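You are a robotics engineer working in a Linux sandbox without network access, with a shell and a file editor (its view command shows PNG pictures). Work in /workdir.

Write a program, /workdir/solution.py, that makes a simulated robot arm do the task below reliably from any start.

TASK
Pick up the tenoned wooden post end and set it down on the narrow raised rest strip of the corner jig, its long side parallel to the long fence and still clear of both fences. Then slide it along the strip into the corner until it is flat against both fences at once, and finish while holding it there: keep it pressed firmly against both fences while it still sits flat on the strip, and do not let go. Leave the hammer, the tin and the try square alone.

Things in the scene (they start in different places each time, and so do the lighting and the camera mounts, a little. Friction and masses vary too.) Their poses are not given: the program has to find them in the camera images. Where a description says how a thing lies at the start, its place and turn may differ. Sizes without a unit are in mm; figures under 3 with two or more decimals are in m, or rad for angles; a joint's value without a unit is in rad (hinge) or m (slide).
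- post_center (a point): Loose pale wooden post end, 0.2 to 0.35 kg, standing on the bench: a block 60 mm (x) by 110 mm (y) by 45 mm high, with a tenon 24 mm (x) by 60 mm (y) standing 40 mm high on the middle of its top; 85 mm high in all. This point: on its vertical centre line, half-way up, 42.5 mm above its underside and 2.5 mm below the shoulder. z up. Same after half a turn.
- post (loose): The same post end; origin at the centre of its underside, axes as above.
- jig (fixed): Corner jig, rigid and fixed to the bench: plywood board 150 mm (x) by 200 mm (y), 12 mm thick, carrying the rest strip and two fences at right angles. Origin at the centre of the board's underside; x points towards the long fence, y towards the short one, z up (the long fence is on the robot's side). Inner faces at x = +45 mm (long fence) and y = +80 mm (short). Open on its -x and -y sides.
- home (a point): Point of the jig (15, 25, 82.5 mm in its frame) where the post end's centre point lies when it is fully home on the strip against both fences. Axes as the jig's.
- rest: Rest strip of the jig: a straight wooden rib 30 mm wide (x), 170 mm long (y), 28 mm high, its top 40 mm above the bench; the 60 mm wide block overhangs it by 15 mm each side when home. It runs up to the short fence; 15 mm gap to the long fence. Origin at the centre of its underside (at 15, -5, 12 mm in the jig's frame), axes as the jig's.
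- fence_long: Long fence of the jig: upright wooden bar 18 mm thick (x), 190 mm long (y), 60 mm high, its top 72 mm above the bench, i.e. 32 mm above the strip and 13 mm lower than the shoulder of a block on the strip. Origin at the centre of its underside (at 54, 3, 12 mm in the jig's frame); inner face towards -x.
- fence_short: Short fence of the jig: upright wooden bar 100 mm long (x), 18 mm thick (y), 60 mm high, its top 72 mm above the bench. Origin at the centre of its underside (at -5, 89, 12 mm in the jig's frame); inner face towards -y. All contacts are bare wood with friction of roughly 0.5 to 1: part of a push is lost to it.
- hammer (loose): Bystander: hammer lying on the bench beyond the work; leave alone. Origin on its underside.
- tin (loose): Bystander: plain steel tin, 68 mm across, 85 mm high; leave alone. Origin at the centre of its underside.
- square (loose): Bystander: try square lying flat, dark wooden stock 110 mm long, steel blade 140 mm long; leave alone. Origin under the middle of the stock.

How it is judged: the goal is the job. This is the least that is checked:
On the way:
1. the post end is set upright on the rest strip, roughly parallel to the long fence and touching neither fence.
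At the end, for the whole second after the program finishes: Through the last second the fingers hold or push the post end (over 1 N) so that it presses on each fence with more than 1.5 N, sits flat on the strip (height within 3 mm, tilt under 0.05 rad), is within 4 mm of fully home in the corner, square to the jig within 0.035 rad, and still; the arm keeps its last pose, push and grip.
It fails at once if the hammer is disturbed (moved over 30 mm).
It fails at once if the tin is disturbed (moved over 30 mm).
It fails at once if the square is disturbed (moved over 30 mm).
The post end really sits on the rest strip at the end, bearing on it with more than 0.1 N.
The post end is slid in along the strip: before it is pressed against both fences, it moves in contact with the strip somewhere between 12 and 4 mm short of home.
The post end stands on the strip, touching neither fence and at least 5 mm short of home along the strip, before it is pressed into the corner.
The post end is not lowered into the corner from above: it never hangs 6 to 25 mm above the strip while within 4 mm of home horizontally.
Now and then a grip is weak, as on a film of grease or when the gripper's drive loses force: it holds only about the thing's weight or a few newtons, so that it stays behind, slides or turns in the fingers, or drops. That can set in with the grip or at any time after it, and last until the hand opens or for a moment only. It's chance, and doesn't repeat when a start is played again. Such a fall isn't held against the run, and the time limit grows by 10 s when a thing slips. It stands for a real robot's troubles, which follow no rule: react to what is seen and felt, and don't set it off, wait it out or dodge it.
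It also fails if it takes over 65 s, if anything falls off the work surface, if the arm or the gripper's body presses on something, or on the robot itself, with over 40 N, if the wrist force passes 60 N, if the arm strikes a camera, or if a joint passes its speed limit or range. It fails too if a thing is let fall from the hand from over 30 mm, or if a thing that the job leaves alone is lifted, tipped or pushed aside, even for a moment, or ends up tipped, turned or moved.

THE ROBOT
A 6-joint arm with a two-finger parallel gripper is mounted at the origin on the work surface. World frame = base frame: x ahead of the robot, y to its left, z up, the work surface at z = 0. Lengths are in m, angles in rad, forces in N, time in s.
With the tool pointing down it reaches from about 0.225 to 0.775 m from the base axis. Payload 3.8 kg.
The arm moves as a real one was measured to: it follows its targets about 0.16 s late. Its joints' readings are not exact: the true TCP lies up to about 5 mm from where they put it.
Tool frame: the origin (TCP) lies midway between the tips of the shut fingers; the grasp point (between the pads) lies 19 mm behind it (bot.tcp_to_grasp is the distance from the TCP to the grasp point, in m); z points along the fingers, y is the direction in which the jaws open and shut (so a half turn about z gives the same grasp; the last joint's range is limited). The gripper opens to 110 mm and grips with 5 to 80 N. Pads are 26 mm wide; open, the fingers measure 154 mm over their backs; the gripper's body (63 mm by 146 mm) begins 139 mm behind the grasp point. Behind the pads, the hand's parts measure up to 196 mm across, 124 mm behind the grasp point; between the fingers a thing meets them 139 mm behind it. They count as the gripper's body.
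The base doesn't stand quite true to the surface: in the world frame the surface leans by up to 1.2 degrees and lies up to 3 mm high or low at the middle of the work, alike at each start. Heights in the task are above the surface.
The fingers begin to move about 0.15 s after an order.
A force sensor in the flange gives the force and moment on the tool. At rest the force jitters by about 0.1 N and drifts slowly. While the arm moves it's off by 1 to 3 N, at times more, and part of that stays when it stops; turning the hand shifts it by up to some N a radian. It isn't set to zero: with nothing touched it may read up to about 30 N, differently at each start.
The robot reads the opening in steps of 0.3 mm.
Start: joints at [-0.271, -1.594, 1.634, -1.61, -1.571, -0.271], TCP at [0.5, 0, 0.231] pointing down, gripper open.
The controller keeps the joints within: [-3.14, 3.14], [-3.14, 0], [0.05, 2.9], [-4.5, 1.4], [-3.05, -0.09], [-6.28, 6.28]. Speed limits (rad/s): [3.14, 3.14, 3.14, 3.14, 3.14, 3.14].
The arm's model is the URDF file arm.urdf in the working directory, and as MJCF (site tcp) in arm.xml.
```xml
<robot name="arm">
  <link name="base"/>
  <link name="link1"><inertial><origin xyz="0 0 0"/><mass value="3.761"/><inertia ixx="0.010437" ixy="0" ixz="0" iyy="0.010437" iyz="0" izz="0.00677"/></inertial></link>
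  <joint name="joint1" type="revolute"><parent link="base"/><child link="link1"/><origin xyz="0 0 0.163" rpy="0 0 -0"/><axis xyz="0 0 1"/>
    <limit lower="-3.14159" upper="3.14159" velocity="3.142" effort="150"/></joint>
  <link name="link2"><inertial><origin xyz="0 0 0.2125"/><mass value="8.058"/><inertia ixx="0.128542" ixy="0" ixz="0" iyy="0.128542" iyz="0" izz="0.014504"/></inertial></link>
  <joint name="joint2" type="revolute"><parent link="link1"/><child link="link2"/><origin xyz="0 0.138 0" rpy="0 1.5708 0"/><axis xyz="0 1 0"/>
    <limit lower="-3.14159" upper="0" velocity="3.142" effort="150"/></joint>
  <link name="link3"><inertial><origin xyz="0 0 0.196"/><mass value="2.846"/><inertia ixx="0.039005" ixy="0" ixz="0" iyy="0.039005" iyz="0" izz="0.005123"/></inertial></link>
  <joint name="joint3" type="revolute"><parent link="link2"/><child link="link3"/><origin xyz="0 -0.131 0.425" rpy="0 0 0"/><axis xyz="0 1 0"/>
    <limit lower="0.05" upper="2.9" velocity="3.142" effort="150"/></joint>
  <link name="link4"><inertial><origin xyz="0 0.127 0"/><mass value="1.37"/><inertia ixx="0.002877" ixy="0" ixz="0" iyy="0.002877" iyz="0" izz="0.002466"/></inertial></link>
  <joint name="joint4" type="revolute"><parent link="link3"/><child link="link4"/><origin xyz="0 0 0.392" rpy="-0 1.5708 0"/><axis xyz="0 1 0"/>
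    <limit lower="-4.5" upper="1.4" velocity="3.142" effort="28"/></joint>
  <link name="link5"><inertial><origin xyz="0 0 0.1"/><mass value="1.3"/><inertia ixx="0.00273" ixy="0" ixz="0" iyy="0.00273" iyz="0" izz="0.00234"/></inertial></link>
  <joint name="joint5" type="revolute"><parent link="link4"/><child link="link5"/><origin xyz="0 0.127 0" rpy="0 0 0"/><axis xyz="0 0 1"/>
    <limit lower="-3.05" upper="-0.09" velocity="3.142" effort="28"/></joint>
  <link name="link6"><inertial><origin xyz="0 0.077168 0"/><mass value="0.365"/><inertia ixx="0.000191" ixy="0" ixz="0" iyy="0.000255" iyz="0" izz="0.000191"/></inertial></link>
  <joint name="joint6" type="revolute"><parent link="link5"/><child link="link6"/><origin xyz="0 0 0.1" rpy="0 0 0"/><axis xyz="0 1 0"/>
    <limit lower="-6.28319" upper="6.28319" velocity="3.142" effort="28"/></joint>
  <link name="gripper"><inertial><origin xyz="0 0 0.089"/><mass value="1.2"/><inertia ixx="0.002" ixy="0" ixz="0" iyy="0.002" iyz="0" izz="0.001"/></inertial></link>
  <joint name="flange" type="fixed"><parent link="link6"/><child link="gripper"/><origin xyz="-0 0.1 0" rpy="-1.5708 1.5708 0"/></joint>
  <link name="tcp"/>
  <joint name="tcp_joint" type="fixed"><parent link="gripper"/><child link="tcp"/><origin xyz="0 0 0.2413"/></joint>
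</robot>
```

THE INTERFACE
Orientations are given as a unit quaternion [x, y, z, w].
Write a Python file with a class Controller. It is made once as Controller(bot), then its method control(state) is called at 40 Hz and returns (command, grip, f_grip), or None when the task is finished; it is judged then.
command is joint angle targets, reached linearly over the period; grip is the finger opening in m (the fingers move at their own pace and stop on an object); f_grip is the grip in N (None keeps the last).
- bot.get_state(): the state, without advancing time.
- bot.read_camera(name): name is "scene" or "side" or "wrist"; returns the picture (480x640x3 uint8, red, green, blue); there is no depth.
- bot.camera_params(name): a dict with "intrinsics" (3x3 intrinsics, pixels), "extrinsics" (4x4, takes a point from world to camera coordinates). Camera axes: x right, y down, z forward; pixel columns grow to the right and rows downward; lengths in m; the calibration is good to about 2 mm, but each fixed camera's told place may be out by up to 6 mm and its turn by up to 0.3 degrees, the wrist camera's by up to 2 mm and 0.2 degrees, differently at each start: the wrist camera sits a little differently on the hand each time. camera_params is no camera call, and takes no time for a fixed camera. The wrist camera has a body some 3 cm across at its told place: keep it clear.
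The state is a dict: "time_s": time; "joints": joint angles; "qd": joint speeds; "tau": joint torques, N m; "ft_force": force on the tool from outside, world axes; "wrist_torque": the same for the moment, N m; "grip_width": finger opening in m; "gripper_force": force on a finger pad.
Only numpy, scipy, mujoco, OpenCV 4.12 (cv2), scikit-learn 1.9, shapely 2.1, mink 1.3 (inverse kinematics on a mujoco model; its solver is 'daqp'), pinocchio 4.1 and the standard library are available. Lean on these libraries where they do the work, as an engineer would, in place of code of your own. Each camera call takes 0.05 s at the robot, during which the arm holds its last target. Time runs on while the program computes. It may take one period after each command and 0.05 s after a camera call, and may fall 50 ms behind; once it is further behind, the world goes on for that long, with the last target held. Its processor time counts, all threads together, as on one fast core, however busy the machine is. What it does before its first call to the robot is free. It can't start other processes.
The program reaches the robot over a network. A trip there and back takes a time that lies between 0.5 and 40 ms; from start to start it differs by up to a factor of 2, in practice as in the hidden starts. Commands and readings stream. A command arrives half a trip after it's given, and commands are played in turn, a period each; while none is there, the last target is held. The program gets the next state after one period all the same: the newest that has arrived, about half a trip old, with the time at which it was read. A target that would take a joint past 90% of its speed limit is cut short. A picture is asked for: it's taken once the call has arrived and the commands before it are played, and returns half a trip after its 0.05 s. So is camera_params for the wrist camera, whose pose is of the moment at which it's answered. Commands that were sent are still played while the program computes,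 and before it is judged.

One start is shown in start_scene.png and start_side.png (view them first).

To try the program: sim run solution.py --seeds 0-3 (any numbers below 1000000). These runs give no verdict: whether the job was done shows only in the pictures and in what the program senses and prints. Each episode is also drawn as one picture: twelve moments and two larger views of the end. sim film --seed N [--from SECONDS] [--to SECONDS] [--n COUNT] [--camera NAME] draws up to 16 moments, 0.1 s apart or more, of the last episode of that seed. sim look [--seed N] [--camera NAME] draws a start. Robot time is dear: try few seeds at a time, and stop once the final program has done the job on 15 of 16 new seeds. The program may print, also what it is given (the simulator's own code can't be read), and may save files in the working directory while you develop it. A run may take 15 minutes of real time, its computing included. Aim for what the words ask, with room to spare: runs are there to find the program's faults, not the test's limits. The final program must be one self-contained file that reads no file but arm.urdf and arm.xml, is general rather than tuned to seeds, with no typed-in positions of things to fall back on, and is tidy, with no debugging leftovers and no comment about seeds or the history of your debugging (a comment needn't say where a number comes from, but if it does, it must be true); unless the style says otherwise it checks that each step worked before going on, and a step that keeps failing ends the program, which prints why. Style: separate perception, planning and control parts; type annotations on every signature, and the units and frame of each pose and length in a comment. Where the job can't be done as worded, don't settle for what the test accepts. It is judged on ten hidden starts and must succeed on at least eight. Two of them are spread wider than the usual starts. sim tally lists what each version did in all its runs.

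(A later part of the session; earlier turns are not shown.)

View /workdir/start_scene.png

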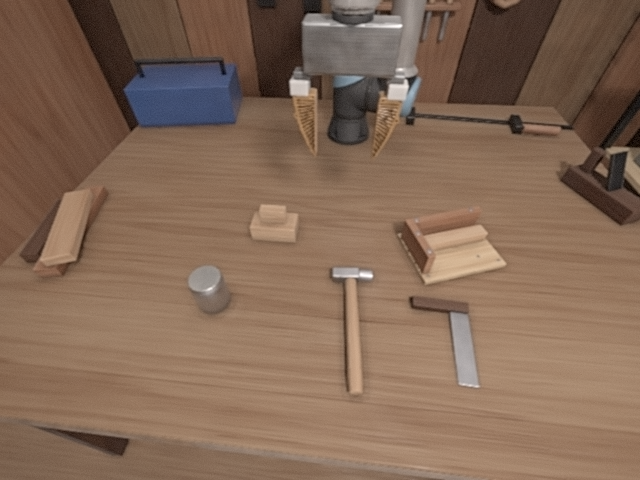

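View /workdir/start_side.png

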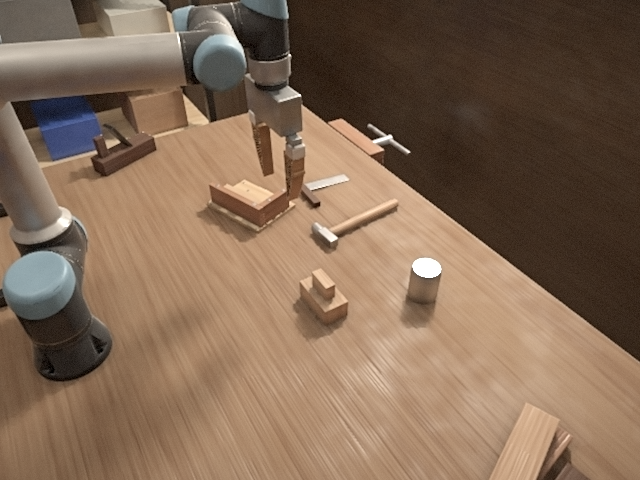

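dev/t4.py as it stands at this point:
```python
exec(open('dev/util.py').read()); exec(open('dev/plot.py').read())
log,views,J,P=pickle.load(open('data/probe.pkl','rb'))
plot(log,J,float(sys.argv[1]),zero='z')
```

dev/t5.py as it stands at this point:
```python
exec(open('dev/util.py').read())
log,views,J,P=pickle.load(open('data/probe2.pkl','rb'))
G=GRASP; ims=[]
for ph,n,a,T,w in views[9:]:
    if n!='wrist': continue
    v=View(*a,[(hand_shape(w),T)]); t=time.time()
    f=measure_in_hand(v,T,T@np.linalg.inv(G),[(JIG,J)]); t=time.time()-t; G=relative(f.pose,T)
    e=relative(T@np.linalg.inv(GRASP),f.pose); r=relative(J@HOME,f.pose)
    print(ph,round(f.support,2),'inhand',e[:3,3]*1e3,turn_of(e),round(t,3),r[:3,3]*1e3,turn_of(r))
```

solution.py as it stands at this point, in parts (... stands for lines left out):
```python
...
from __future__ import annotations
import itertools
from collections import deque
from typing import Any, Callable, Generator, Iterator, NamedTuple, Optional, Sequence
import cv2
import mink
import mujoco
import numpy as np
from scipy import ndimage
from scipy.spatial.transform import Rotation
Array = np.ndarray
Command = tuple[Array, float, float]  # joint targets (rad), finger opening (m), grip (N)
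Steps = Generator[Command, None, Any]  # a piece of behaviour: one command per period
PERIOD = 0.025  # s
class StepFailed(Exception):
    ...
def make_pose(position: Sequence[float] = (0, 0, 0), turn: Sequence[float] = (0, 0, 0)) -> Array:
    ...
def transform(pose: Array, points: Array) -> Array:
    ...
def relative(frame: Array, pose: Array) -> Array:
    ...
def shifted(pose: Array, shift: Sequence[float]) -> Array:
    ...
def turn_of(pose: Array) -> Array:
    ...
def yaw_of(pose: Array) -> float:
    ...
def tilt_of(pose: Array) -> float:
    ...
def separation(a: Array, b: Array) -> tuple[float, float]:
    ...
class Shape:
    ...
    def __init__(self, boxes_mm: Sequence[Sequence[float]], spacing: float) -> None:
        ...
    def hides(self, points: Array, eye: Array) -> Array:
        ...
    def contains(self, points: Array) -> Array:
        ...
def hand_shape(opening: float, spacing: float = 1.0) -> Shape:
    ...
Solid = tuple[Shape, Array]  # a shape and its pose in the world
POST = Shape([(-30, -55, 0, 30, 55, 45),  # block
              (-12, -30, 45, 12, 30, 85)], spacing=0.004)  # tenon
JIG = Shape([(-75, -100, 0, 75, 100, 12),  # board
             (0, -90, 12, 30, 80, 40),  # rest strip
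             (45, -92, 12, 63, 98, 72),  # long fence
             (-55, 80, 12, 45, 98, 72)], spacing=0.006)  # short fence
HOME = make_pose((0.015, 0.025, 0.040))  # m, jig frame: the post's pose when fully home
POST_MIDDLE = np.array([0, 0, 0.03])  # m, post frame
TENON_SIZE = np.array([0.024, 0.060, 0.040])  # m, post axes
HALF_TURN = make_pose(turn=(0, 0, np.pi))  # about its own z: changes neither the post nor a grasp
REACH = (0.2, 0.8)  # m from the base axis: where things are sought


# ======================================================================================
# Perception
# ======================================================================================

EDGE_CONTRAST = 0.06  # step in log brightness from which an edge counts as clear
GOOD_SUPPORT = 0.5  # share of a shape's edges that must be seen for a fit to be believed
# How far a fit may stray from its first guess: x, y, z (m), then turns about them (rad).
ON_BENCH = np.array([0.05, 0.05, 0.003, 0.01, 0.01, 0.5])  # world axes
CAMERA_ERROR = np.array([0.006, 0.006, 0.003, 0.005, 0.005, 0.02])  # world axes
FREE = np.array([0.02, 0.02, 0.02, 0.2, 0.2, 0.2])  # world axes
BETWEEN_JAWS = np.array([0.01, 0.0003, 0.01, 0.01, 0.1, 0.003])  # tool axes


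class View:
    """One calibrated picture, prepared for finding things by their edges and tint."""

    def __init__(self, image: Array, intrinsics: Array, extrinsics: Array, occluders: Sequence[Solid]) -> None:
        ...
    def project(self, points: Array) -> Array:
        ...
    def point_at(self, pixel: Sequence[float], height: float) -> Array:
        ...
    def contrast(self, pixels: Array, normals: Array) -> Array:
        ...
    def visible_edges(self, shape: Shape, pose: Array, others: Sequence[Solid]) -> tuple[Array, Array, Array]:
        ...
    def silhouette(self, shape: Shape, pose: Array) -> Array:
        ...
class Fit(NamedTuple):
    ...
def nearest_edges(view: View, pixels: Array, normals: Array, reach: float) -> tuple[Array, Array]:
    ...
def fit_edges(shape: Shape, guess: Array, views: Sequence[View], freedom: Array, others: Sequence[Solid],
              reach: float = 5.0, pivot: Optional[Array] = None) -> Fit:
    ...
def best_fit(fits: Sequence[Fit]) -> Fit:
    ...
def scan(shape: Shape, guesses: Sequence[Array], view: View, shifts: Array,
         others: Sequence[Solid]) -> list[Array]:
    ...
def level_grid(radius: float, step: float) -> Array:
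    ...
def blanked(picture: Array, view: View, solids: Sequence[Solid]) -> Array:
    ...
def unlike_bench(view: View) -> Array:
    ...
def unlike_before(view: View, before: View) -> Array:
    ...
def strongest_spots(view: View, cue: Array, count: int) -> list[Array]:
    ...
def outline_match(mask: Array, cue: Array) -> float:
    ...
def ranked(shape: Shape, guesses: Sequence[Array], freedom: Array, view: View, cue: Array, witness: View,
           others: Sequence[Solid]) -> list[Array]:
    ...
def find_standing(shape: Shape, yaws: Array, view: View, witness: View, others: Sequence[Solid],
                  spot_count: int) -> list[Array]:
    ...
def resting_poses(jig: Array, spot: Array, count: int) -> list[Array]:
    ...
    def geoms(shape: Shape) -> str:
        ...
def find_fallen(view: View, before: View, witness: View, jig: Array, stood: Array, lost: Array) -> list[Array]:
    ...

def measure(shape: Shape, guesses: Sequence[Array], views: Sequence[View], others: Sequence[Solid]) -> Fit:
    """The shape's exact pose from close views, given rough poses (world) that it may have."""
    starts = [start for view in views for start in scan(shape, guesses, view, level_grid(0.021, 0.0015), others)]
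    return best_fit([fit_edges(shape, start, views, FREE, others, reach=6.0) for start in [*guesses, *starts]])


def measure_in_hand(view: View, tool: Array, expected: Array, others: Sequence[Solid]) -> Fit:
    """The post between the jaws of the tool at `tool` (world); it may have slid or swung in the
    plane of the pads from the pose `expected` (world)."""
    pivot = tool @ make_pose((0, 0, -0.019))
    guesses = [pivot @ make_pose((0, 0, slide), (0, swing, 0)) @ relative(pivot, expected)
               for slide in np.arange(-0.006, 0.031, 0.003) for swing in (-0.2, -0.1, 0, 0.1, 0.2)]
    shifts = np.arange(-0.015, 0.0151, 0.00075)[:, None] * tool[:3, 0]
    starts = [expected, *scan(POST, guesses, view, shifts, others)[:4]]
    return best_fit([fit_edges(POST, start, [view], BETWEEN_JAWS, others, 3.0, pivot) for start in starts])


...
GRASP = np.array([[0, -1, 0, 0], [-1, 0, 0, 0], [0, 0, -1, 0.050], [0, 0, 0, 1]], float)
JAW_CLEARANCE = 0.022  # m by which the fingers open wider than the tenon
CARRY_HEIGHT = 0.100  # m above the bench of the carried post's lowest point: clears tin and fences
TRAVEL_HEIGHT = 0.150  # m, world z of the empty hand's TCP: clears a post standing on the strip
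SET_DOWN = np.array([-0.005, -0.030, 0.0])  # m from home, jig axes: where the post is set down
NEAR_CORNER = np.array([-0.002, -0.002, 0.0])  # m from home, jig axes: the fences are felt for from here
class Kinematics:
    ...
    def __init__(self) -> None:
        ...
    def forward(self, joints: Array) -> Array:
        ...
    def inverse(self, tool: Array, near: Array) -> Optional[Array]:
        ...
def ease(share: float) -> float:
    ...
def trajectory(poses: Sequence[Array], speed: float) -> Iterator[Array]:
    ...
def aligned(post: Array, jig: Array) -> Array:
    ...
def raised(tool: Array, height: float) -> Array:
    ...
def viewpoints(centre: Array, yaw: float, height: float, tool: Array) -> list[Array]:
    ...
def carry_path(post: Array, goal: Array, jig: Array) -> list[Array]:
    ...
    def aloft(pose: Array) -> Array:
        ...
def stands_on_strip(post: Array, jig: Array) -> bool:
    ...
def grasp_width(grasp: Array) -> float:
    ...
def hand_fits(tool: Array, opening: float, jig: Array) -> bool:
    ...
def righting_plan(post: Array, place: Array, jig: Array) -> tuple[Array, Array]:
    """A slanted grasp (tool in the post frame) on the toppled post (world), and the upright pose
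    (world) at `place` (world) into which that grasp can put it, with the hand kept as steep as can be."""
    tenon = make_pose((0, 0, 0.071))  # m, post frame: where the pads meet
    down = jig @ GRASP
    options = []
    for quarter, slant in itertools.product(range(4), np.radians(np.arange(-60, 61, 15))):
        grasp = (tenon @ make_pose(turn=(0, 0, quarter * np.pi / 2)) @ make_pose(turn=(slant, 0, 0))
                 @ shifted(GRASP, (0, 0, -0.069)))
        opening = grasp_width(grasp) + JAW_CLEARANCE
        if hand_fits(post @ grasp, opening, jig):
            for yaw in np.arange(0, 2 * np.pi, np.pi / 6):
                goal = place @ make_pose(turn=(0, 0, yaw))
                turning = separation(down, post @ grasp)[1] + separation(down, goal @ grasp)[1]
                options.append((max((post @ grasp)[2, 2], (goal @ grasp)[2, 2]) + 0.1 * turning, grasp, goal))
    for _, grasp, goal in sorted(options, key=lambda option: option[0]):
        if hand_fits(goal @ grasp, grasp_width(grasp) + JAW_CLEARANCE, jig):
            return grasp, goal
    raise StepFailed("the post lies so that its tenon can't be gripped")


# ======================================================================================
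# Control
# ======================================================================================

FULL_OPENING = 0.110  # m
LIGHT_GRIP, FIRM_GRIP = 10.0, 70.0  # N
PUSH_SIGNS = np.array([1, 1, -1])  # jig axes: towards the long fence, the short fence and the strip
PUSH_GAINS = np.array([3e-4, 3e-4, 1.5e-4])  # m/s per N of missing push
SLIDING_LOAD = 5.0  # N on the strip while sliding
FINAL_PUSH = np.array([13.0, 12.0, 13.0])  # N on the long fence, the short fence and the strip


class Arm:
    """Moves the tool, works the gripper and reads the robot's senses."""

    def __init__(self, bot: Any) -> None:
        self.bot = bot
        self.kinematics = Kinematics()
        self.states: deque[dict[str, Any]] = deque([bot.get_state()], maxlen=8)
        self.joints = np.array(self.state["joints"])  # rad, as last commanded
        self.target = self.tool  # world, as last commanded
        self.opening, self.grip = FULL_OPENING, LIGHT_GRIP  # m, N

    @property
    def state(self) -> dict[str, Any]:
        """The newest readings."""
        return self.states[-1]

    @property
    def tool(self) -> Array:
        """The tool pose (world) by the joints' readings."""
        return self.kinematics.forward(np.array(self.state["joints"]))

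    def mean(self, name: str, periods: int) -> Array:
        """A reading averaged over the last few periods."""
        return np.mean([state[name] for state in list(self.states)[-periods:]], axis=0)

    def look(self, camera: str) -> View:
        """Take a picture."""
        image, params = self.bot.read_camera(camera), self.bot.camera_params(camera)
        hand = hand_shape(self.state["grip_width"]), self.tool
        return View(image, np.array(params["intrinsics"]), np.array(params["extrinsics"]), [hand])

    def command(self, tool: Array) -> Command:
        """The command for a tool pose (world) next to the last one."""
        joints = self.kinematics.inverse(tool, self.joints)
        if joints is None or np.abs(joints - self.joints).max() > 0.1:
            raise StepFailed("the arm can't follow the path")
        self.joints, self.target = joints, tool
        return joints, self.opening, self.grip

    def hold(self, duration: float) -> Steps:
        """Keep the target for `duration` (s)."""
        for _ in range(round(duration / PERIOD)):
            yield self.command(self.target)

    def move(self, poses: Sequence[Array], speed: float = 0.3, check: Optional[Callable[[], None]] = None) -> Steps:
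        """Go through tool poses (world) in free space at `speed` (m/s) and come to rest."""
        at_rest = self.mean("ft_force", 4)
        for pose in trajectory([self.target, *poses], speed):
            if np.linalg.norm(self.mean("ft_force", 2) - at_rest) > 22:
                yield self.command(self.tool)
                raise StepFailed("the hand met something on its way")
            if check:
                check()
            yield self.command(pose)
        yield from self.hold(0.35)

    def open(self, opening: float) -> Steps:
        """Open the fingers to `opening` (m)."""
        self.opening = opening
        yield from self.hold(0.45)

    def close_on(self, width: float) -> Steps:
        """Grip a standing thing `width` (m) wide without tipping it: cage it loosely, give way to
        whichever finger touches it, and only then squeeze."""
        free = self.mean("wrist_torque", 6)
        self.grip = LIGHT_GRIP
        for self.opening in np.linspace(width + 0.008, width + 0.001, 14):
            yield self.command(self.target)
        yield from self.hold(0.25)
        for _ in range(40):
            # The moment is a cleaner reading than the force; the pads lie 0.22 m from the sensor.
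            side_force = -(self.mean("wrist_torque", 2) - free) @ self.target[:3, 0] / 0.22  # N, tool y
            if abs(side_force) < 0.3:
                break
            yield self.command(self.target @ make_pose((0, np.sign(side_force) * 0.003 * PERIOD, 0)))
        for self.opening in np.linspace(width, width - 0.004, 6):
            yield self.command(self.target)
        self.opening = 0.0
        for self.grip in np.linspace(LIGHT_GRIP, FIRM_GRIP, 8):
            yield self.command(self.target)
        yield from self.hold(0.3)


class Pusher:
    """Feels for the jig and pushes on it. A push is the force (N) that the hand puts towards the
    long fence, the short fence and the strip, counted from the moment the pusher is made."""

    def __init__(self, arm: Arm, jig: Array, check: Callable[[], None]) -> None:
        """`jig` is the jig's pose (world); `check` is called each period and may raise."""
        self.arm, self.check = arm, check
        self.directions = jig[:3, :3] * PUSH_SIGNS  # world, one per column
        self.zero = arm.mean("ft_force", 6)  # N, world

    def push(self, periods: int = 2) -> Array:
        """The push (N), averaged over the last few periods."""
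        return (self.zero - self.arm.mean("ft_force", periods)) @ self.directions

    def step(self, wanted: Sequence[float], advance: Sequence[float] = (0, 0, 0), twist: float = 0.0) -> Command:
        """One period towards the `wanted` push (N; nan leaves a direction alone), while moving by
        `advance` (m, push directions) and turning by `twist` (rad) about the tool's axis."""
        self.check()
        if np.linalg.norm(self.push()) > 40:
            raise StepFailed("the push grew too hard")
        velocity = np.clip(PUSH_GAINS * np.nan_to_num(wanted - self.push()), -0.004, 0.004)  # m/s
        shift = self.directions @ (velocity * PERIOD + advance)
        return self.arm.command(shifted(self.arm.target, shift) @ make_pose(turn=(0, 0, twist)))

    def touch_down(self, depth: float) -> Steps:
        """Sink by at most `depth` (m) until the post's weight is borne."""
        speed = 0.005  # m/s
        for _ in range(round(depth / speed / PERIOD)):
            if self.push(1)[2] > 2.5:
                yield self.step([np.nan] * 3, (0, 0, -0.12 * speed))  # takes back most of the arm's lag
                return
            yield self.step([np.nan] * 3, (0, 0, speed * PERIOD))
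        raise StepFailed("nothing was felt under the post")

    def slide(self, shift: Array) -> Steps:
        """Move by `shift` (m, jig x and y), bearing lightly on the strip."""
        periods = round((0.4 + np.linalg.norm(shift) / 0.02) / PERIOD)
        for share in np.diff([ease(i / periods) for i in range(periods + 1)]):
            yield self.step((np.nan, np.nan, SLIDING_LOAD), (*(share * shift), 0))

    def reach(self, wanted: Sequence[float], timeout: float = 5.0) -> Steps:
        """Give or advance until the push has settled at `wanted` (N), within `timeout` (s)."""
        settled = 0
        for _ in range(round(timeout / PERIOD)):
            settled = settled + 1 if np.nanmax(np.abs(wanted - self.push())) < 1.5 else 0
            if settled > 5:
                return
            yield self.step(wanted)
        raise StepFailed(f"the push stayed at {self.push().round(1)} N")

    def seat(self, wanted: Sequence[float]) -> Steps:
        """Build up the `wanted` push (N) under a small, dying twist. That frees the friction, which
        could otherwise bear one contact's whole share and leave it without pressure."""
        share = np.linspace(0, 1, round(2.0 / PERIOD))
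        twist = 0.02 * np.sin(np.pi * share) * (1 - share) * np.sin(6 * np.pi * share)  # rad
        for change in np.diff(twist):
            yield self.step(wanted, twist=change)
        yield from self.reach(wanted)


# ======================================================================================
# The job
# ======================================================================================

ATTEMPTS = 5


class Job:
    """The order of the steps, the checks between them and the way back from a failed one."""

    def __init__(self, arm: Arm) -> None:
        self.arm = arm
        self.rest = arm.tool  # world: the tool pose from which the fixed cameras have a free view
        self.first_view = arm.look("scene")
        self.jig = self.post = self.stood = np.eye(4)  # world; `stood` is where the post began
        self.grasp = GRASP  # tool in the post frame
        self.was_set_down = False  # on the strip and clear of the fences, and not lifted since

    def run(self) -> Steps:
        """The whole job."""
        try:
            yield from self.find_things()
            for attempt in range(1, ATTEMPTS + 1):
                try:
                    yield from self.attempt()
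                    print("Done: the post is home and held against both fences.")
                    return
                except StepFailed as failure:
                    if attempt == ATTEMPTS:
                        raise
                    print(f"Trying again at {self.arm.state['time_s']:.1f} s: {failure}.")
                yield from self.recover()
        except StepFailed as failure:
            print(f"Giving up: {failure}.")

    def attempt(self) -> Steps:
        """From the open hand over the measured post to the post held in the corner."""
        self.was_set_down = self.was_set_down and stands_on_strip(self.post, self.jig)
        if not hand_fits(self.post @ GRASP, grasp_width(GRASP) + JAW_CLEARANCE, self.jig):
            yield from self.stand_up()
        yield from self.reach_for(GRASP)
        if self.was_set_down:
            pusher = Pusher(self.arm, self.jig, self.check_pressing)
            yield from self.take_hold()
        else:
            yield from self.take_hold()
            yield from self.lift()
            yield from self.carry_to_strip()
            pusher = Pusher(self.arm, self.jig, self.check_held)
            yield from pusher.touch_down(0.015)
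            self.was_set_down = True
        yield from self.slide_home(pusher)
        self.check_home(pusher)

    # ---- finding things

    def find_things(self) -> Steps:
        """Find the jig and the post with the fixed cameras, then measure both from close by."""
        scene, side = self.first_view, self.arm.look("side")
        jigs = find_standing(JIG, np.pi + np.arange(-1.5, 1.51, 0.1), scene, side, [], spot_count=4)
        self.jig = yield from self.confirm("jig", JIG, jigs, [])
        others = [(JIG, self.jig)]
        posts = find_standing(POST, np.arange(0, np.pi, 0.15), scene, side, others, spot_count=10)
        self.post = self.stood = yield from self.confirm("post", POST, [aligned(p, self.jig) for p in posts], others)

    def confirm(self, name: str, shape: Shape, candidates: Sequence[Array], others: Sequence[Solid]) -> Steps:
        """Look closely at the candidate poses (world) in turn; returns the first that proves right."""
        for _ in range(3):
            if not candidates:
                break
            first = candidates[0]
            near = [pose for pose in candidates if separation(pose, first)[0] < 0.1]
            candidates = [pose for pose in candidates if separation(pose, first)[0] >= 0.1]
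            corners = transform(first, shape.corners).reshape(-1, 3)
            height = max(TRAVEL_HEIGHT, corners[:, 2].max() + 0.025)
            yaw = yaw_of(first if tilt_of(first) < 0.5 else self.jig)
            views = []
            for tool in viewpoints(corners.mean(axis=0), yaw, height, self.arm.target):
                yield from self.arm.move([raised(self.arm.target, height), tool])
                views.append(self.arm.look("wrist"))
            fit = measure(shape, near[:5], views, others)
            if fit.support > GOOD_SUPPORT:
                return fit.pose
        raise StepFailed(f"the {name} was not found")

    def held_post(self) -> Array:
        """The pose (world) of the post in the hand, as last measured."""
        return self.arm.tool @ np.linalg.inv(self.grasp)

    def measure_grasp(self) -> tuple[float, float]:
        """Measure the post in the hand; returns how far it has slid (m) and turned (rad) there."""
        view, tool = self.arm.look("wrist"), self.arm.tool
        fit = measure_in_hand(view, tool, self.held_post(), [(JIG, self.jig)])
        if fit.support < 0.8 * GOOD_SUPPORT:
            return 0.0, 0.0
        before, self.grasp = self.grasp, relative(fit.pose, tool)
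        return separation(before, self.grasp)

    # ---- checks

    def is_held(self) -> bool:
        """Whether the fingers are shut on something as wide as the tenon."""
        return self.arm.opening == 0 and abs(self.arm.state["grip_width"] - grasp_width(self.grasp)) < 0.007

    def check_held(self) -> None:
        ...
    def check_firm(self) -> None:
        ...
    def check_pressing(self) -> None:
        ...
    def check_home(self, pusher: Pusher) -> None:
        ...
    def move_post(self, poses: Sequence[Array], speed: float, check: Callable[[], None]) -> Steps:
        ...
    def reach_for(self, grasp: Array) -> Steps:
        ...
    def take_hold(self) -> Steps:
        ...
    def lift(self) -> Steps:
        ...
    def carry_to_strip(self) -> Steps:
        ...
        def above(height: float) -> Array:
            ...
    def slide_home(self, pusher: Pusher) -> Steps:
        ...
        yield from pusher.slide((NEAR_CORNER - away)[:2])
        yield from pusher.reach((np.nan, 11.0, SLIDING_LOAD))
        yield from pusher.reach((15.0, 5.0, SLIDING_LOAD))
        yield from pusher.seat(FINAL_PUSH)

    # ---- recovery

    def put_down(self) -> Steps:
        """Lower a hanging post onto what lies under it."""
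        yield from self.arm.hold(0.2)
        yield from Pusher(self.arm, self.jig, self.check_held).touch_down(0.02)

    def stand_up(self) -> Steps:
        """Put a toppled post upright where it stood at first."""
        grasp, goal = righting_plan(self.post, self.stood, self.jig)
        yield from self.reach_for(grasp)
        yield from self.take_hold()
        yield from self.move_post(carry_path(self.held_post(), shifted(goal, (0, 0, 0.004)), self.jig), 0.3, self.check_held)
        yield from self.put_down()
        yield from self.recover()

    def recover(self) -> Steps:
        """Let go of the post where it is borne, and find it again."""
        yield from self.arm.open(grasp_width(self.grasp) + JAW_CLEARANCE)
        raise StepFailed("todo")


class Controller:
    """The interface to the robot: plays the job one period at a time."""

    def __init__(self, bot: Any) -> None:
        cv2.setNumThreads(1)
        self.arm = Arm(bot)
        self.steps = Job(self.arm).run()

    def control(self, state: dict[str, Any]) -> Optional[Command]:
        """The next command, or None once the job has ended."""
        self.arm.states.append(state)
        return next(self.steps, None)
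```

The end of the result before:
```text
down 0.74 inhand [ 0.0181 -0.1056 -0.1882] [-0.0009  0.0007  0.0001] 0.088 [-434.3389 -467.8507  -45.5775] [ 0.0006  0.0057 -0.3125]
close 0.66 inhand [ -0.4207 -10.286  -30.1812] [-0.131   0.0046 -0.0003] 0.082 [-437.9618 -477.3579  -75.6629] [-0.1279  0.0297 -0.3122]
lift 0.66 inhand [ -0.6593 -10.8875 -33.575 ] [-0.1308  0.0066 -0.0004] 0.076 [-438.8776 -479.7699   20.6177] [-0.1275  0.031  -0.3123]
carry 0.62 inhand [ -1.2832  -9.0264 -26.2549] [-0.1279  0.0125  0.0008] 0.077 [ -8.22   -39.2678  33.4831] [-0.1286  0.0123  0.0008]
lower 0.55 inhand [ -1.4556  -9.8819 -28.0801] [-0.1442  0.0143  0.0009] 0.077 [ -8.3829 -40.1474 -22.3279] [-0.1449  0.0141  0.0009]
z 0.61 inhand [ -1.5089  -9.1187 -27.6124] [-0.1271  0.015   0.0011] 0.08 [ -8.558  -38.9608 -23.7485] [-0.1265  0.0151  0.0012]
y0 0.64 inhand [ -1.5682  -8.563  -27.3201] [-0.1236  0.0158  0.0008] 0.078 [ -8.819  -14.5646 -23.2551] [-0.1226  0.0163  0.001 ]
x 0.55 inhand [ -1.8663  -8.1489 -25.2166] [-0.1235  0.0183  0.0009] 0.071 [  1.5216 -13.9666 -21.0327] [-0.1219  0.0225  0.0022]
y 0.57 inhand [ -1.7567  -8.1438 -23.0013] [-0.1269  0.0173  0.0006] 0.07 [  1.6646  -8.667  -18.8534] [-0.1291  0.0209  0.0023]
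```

```bash
cd /workdir; cat > dev/t7.py <<'E'
exec(open('dev/util.py').read()); import solution as S
log,views,J,P=pickle.load(open('data/probe2.pkl','rb'))
S.BETWEEN_JAWS[:]=[.01,.001,.01,.02,.1,.005]
ims=[]
for ec in (.06,.1,.15):
  S.EDGE_CONTRAST=ec; print(ec)
  for ph,n,a,T,w in views[10:]:
    if n!='wrist': continue
    v=View(*a,[(hand_shape(w),T)]); N=T@np.linalg.inv(GRASP); o=[(JIG,J)]; pivot=T@make_pose((0,0,-.019))
    ex=N@make_pose((-.003,0,0),(0,.026,0))
    gs=[pivot@make_pose((y,0,s),(0,sw,0))@relative(pivot,ex) for s in np.arange(-.004,.031,.004) for sw in (-.15,0,.15) for y in (-.004,0,.004)]
    fs=[fit_edges(POST,g,[v],S.BETWEEN_JAWS,o,3.,pivot) for g in gs]
    tz=0 if ph in('close','lift') else -.0045
    e=lambda f:relative(N,f.pose)
    ok=lambda f:abs(e(f)[2,3]-tz)<.004 and abs(turn_of(e(f))[0])<.03
    t=best_fit([f for f in fs if ok(f)]); b=best_fit([f for f in fs if not ok(f)])
    print(' ',ph,round(t.support,2),e(t)[:3,3]*1e3,turn_of(e(t)),'| false',round(b.support,2),e(b)[:3,3]*1e3,turn_of(e(b)))
E
python3 dev/t7.py
```

```text
0.06
  close 0.78 [-2.8956 -0.099   0.1079] [-0.0023  0.0257 -0.0004] | false 0.66 [-2.9799 -7.5806  5.8277] [-0.1769  0.0273 -0.0022]
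  lift 0.77 [-3.1364 -0.1061  0.1482] [-0.0004  0.029  -0.0005] | false 0.66 [-2.9378 -8.2186  6.189 ] [-0.1901  0.0253 -0.002 ]
  carry 0.75 [-3.0734  0.066  -6.1953] [0.0088 0.0266 0.0006] | false 0.69 [-2.9316 -5.7561 -0.7524] [-0.126   0.0279  0.0005]
  lower 0.69 [-2.8233  0.342  -4.5084] [0.0075 0.025  0.0002] | false 0.67 [-2.8769 -6.0504 -3.2253] [-0.1241  0.0271 -0.0003]
  z 0.71 [-2.6114  0.3535 -7.8373] [ 0.0146  0.0205 -0.0004] | false 0.69 [-2.848  -5.8243 -2.3238] [-0.1245  0.0255 -0.0011]
  y0 0.74 [-2.9839  0.9571 -5.1405] [ 0.0151  0.0263 -0.0003] | false 0.7 [-3.0168 -5.5866 -3.7761] [-0.121   0.0265 -0.002 ]
  x 0.71 [-3.5707  0.9062 -5.2003] [ 0.0143  0.031  -0.    ] | false 0.66 [-3.422  -5.448  -3.0028] [-0.1206  0.0301 -0.0016]
  y 0.68 [-3.6358  1.5981 -4.8335] [0.0271 0.0319 0.0003] | false 0.67 [-3.4438 -5.5754 -3.2465] [-0.122   0.0295 -0.0018]
0.1
  close 0.65 [-2.8577 -0.0498  0.1499] [-0.0008  0.025  -0.0004] | false 0.62 [-2.8519 -5.4772  5.7666] [-0.1279  0.026  -0.0033]
  lift 0.64 [-3.1075 -0.0802  0.1722] [ 0.0002  0.0285 -0.0004] | false 0.61 [-2.8384 -5.7566  5.0939] [-0.1293  0.0248 -0.0025]
  carry 0.6 [-3.038   0.1216 -6.2447] [0.0094 0.026  0.0005] | false 0.58 [-2.8789 -5.729  -0.7114] [-0.1255  0.0263  0.0002]
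  lower 0.54 [-2.8698  0.3212 -4.7207] [0.0077 0.0252 0.0001] | false 0.56 [-2.8886 -5.8868 -1.7054] [-0.1257  0.0273 -0.0001]
  z 0.57 [-2.7032  0.4484 -7.6876] [ 0.0157  0.0217 -0.0003] | false 0.57 [-2.8562 -5.8106 -2.3892] [-0.1238  0.0254 -0.0012]
  y0 0.62 [-2.956   0.9551 -5.2143] [ 0.0151  0.0257 -0.0003] | false 0.6 [-2.9715 -5.6242 -3.7671] [-0.1225  0.0258 -0.002 ]
  x 0.6 [-3.5252  0.9093 -5.1469] [ 0.0139  0.03   -0.    ] | false 0.57 [-3.4329 -5.6077 -4.3399] [-0.1207  0.0293 -0.0017]
  y 0.58 [-3.611   1.6152 -4.7675] [0.0269 0.0313 0.0003] | false 0.55 [-3.5007 -5.6747 -3.857 ] [-0.1226  0.03   -0.0018]
0.15
  close 0.53 [-2.821  -0.0117  0.2264] [-0.0003  0.0243 -0.0003] | false 0.52 [-2.7966 -5.4502  6.0215] [-0.128   0.0243 -0.0033]
  lift 0.5 [-3.0956  0.0347  0.0379] [ 0.0039  0.0282 -0.0003] | false 0.51 [-2.8226 -5.7342  5.2869] [-0.1296  0.0246 -0.0024]
  carry 0.45 [-2.9312  0.1387 -6.118 ] [0.0094 0.0245 0.0004] | false 0.46 [-2.847  -5.7774 -1.7359] [-0.1224  0.0253 -0.0003]
  lower 0.41 [-2.8352  0.3695 -7.0573] [0.0144 0.0237 0.0002] | false 0.44 [-2.8703 -5.906  -1.6919] [-0.124   0.0264 -0.0007]
  z 0.42 [-2.7498  0.4924 -7.6153] [ 0.0162  0.0225 -0.0002] | false 0.44 [-2.8715 -5.7391 -1.8766] [-0.1238  0.0257 -0.0012]
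  y0 0.49 [-2.9503  0.9478 -5.3222] [ 0.0152  0.0254 -0.0002] | false 0.49 [-2.9401 -5.6754 -4.0557] [-0.1231  0.0253 -0.002 ]
  x 0.48 [-3.5282  0.9206 -5.125 ] [0.0138 0.0299 0.0001] | false 0.47 [-3.5492 -5.0214  0.7628] [-0.1222  0.0314 -0.0012]
  y 0.46 [-3.5653  1.6487 -4.5282] [0.0264 0.0303 0.0003] | false 0.45 [-3.4587 -5.7323 -4.1565] [-0.1236  0.0292 -0.0018]
```

```bash
cd /workdir; python3 - <<'E'
s=open('solution.py').read()
def rep(a,b,c=1):
    global s
    assert a in s,a
    s=s.replace(a,b)
def between(a,b,new):
    global s
    i=s.index(a); j=s.index(b,i); s=s[:i]+new+s[j:]
rep("BETWEEN_JAWS = np.array([0.01, 0.0003, 0.01, 0.01, 0.1, 0.003])","BETWEEN_JAWS = np.array([0.01, 0.001, 0.01, 0.02, 0.1, 0.005])")
between("def measure_in_hand","# =====",'''def registration(view: View, anchor: Solid) -> Array:
    """The error of a fixed camera near a thing of known pose: the transform (world) that takes
    points there to where the camera, as calibrated, sees them."""
    shape, pose = anchor
    starts = [pose, *scan(shape, [pose], view, level_grid(0.024, 0.0015), [])]
    return best_fit([fit_edges(shape, start, [view], CAMERA_ERROR, [], 3.0) for start in starts]).pose @ np.linalg.inv(pose)


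def measure_in_hand(views: Sequence[View], tool: Array, expected: Array, others: Sequence[Solid]) -> Fit:
    """The post between the jaws of the tool at `tool` (world); it may have slid or swung in the
    plane of the pads from the pose `expected` (world)."""
    pivot = tool @ make_pose((0, 0, -PAD_DEPTH))
    unmoved = fit_edges(POST, expected, views, BETWEEN_JAWS, others, 3.0, pivot)
    swung = [pivot @ make_pose(turn=(0, swing, 0)) @ relative(pivot, expected) for swing in np.arange(-0.3, 0.31, 0.1)]
    slides = itertools.product(np.arange(-0.015, 0.0151, 0.0015), [0], np.arange(-0.009, 0.034, 0.0015))
    shifts = np.array(list(slides)) @ tool[:3, :3].T
    starts = [start for view in views for start in scan(POST, swung, view, shifts, others)[:1]]
    moved = best_fit([fit_edges(POST, start, views, BETWEEN_JAWS, others, 4.0, pivot) for start in starts])
    return moved if moved.support > unmoved.support + 0.03 else unmoved


''')
rep("REACH = (0.2","PAD_DEPTH = 0.019  # m, along the tool's z from the middle of the pads to the TCP\nREACH = (0.2")
rep("shifted(GRASP, (0, 0, -0.069))","shifted(GRASP, (0, 0, -GRASP[2, 3] - PAD_DEPTH))")
between("    def look(self","    def command",'''    def look(self, camera: str, correction: Array = np.eye(4)) -> View:
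        """Take a picture; `correction` (world) is the camera's known error."""
        image, params = self.bot.read_camera(camera), self.bot.camera_params(camera)
        hand = hand_shape(self.state["grip_width"]), self.tool
        return View(image, np.array(params["intrinsics"]), np.array(params["extrinsics"]) @ correction, [hand])

''')
rep('''        self.first_view = arm.look("scene")
''','''        self.first_views = [arm.look(camera) for camera in FIXED_CAMERAS]
        self.anchors: list[tuple[Array, list[Array]]] = []  # a pose, and the fixed cameras' errors there (world)
''')
rep("ATTEMPTS = 5\n",'ATTEMPTS = 5\nFIXED_CAMERAS = ("scene", "side")\n')
rep('self.first_view, self.arm.look("side")','self.first_views')
rep('''for p in posts], others)
''','''for p in posts], others)
        self.anchors = [(pose, [registration(view, (shape, pose)) for view in self.first_views])
                        for shape, pose in [(JIG, self.jig), (POST, self.post)]]

    def fixed_views(self) -> list[View]:
        """Pictures from the fixed cameras, corrected for the neighbourhood of the post."""
        _, errors = min(self.anchors, key=lambda anchor: separation(anchor[0], self.post)[0])
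        return [self.arm.look(camera, error) for camera, error in zip(FIXED_CAMERAS, errors)]
''')
between("    def measure_grasp","    # ---- checks",'''    def measure_grasp(self) -> tuple[float, float]:
        """Measure the post in the hand; returns how far it has slid (m) and turned (rad) there."""
        views, tool = [*self.fixed_views(), self.arm.look("wrist")], self.arm.tool
        expected = self.held_post()
        fit = measure_in_hand(views, tool, expected, [(JIG, self.jig)])
        if fit.support < GOOD_SUPPORT / 2:
            raise StepFailed("the post can't be seen in the hand")
        self.grasp = relative(fit.pose, tool)
        return separation(expected, fit.pose)

''')
between("    def put_down","class Controller",'''    def stand_up(self) -> Steps:
        """Put a toppled post upright where it stood at first."""
        grasp, goal = righting_plan(self.post, self.stood, self.jig)
        yield from self.reach_for(grasp)
        yield from self.take_hold()
        path = carry_path(self.held_post(), shifted(goal, (0, 0, 0.005)), self.jig)
        yield from self.move_post(path, 0.3, self.check_held)
        yield from self.recover()

    def put_down(self) -> Steps:
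        """Take the push off a post that is pressed on the strip, or lower a hanging one until it is borne."""
        if self.was_set_down:
            yield from self.arm.move([self.arm.tool])
            return
        post = relative(self.jig, self.held_post())
        x, y, _ = post[:3, 3]
        floor = max((high[2] for low, high in JIG.boxes if low[0] < x < high[0] and low[1] < y < high[1]), default=0.0)
        drop = transform(post, POST.corners)[..., 2].min() - floor  # m
        if drop > 0.003:
            yield from self.arm.move([shifted(self.arm.target, (0, 0, -max(0.0, drop - 0.005)))], 0.1, self.check_held)
            yield from Pusher(self.arm, self.jig, self.check_held).touch_down(0.012)

    def recover(self) -> Steps:
        """Let go of the post where it is borne, and measure it again wherever it is."""
        try:
            if self.is_held():
                yield from self.put_down()
        except StepFailed as failure:
            print(f"While putting the post down: {failure}.")
        yield from self.arm.open(grasp_width(self.grasp) + JAW_CLEARANCE)
        yield from self.arm.move([raised(self.arm.target @ make_pose((0, 0, -0.05)), TRAVEL_HEIGHT)])
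        self.arm.opening = FULL_OPENING
        others = [(JIG, self.jig)]
        x, y, _ = relative(self.jig, self.post)[:3, 3]
        yaw = yaw_of(relative(self.jig, aligned(self.post, self.jig)))
        upright = [self.jig @ make_pose((x, y, z), (0, 0, yaw)) for z in (0, HOME[2, 3])]
        nearby = measure(POST, upright, [*self.fixed_views(), self.arm.look("wrist")], others)
        candidates = [nearby.pose]
        if nearby.support < 0.6:
            yield from self.arm.move([self.rest])
            scene, side = self.fixed_views()
            candidates = find_fallen(scene, self.first_views[0], side, self.jig, self.stood, self.post)
        self.post = yield from self.confirm("post", POST, [aligned(pose, self.jig) for pose in candidates], others)


''')
open('solution.py','w').write(s)
E
cat > dev/tail.py <<'E'

# ---------------- instrumentation (development only)
import pickle, inspect
np.set_printoptions(precision=4,suppress=True,linewidth=200)
D=dict(ph='',log=[],views=[],fits=[])
def _wrap(cls,name):
    f=getattr(cls,name)
    def g(self,*a,**k):
        D['ph']=name; return (yield from f(self,*a,**k))
    setattr(cls,name,g)
for n in 'confirm reach_for take_hold lift carry_to_strip stand_up put_down recover'.split(): _wrap(Job,n)
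for n in 'touch_down slide reach seat'.split(): _wrap(Pusher,n)
_vi=View.__init__
def _v(self,im,K,E,occ): _vi(self,im,K,E,occ); self.n=len(D['views']); D['views'].append((im,K,E,[(s.boxes*1000,p) for s,p in occ]))
View.__init__=_v
def _t(): return D['job'].arm.state['time_s']
_m=measure
def measure(shape,guesses,views,others):
    f=_m(shape,guesses,views,others); print('%.1f measure %s sup %.2f'%(_t(),'jig' if shape is JIG else 'post',f.support),f.pose[:3,3],f.pose[:2,2],'yaw %.2f'%yaw_of(f.pose))
    D['fits'].append((D['ph'],shape is JIG,f.pose,[v.n for v in views],list(guesses))); return f
_h=measure_in_hand
def measure_in_hand(views,tool,expected,others):
    f=_h(views,tool,expected,others); e=relative(tool@np.linalg.inv(GRASP),f.pose); r=relative(others[0][1]@HOME,f.pose)
    print('%.1f hand %-14s sup %.2f'%(_t(),D['ph'],f.support),(e[:3,3]*1e3).round(1),turn_of(e).round(3),*(('home',(r[:3,3]*1e3).round(1),turn_of(r).round(3)) if np.linalg.norm(r[:3,3])<.06 else ()))
    D['fits'].append((D['ph'],False,f.pose,[v.n for v in views],[expected,tool])); return f
_ji=Job.__init__
def _j(self,arm): D['job']=self; _ji(self,arm)
Job.__init__=_j
_c=Controller.control
def _hook(self,r): return r
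def _ctl(self,st):
    r=_c(self,st); j=D['job']; D['log'].append((D['ph'],dict(st),self.arm.target,self.arm.tool))
    if r is None:
        L=D['log']; print(' '.join('%s@%.1f'%(l[0],l[1]['time_s']) for i,l in enumerate(L) if i and L[i-1][0]!=l[0]))
        print('pad dips',[(l[0],round(l[1]['time_s'],1)) for i,l in enumerate(L) if i and L[i-1][1]['gripper_force']>55>l[1]['gripper_force'] and l[0] not in('recover','put_down')])
        name='data/run_%03d_%03d.pkl'%(j.jig[0,3]*100,j.jig[1,3]*100+100); print(name)
        pickle.dump((L,D['views'],D['fits'],j.jig),open(name,'wb'))
        return r
    return _hook(self,r)
Controller.control=_ctl
E
cat > dev/go.sh <<'E'
cd /workdir; cat solution.py dev/tail.py $2 > dev/inst.py; sim run dev/inst.py --seeds $1
E
sh dev/go.sh 1-2
```

```text
seed 1: ran (30.67 s, 2.9 s of it while the program computed)
  peaks (forces smoothed over 0.04 s; joint_speed as a share of its limit): {'wrist_N': 20.28, 'joint_speed': 0.37}
  printed:
    4.0 measure jig sup 0.77 [ 0.4488 -0.2791 -0.0084] [-0.0022 -0.0207] yaw -2.69
    8.9 measure post sup 0.76 [ 0.6307  0.3038 -0.002 ] [-0.0042 -0.0217] yaw -3.00
    12.0 hand take_hold      sup 0.75 [-2.4  0.7 -0.4] [ 0.004  0.015 -0.   ]
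    13.2 hand lift           sup 0.78 [-2.1  1.2  0.2] [ 0.008  0.011 -0.   ]
    17.1 hand carry_to_strip sup 0.76 [-2.8  1.   0.7] [ 0.011  0.012 -0.   ] home [ -5.6 -30.4  35.3] [0.003 0.002 0.   ]
    20.2 hand reach          sup 0.76 [-2.6  1.4  0.4] [0.015 0.008 0.001] home [ -4.8 -29.6  -0.1] [ 0.005 -0.004  0.001]
    29.1 hand reach          sup 0.75 [-2.2  1.7  0.1] [0.018 0.002 0.   ] home [ 1.   0.2 -0.3] [ 0.006 -0.006  0.002]
    Done: the post is home and held against both fences.
    reach_for@8.9 take_hold@10.6 lift@12.0 carry_to_strip@13.2 touch_down@18.5 reach@19.4 slide@20.2 reach@22.3 seat@27.0 reach@29.0
    pad dips []
    data/run_044_072.pkl
seed 2: ran (29.75 s, 2.97 s of it while the program computed)
  peaks (forces smoothed over 0.04 s; joint_speed as a share of its limit): {'wrist_N': 20.15, 'joint_speed': 0.64}
  printed:
    4.7 measure jig sup 0.81 [ 0.4213  0.2818 -0.0008] [ 0.0133 -0.0131] yaw 2.74
    8.6 measure post sup 0.74 [ 0.4857 -0.0634 -0.0067] [-0.0009 -0.0168] yaw 2.52
    11.6 hand take_hold      sup 0.71 [ 0.4  0.3 -0.1] [ 0.009 -0.008  0.001]
    12.8 hand lift           sup 0.77 [0.5 0.4 0.4] [ 0.009 -0.01   0.002]
    15.8 hand carry_to_strip sup 0.73 [1.4 0.3 2.7] [-0.005 -0.016  0.001] home [ -3.9 -29.9  37.1] [-0.014 -0.006 -0.001]
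    18.7 hand reach          sup 0.68 [1.6 0.5 2.6] [-0.003 -0.02   0.001] home [ -4.8 -29.9   0.3] [ 0.002 -0.004  0.   ]
    28.1 hand reach          sup 0.76 [1.2 2.  2.8] [-0.007 -0.017  0.002] home [ 1.3  2.3 -0.3] [-0.008  0.006  0.001]
    Done: the post is home and held against both fences.
    reach_for@8.6 take_hold@10.3 lift@11.6 carry_to_strip@12.8 touch_down@17.2 reach@18.1 slide@18.7 reach@20.8 seat@26.0 reach@28.0
    pad dips []
    data/run_042_128.pkl
seed 1 drawn, picture: /workdir/pics/film_11_1.png
seed 2 drawn, picture: /workdir/pics/film_11_2.png
2 run
```

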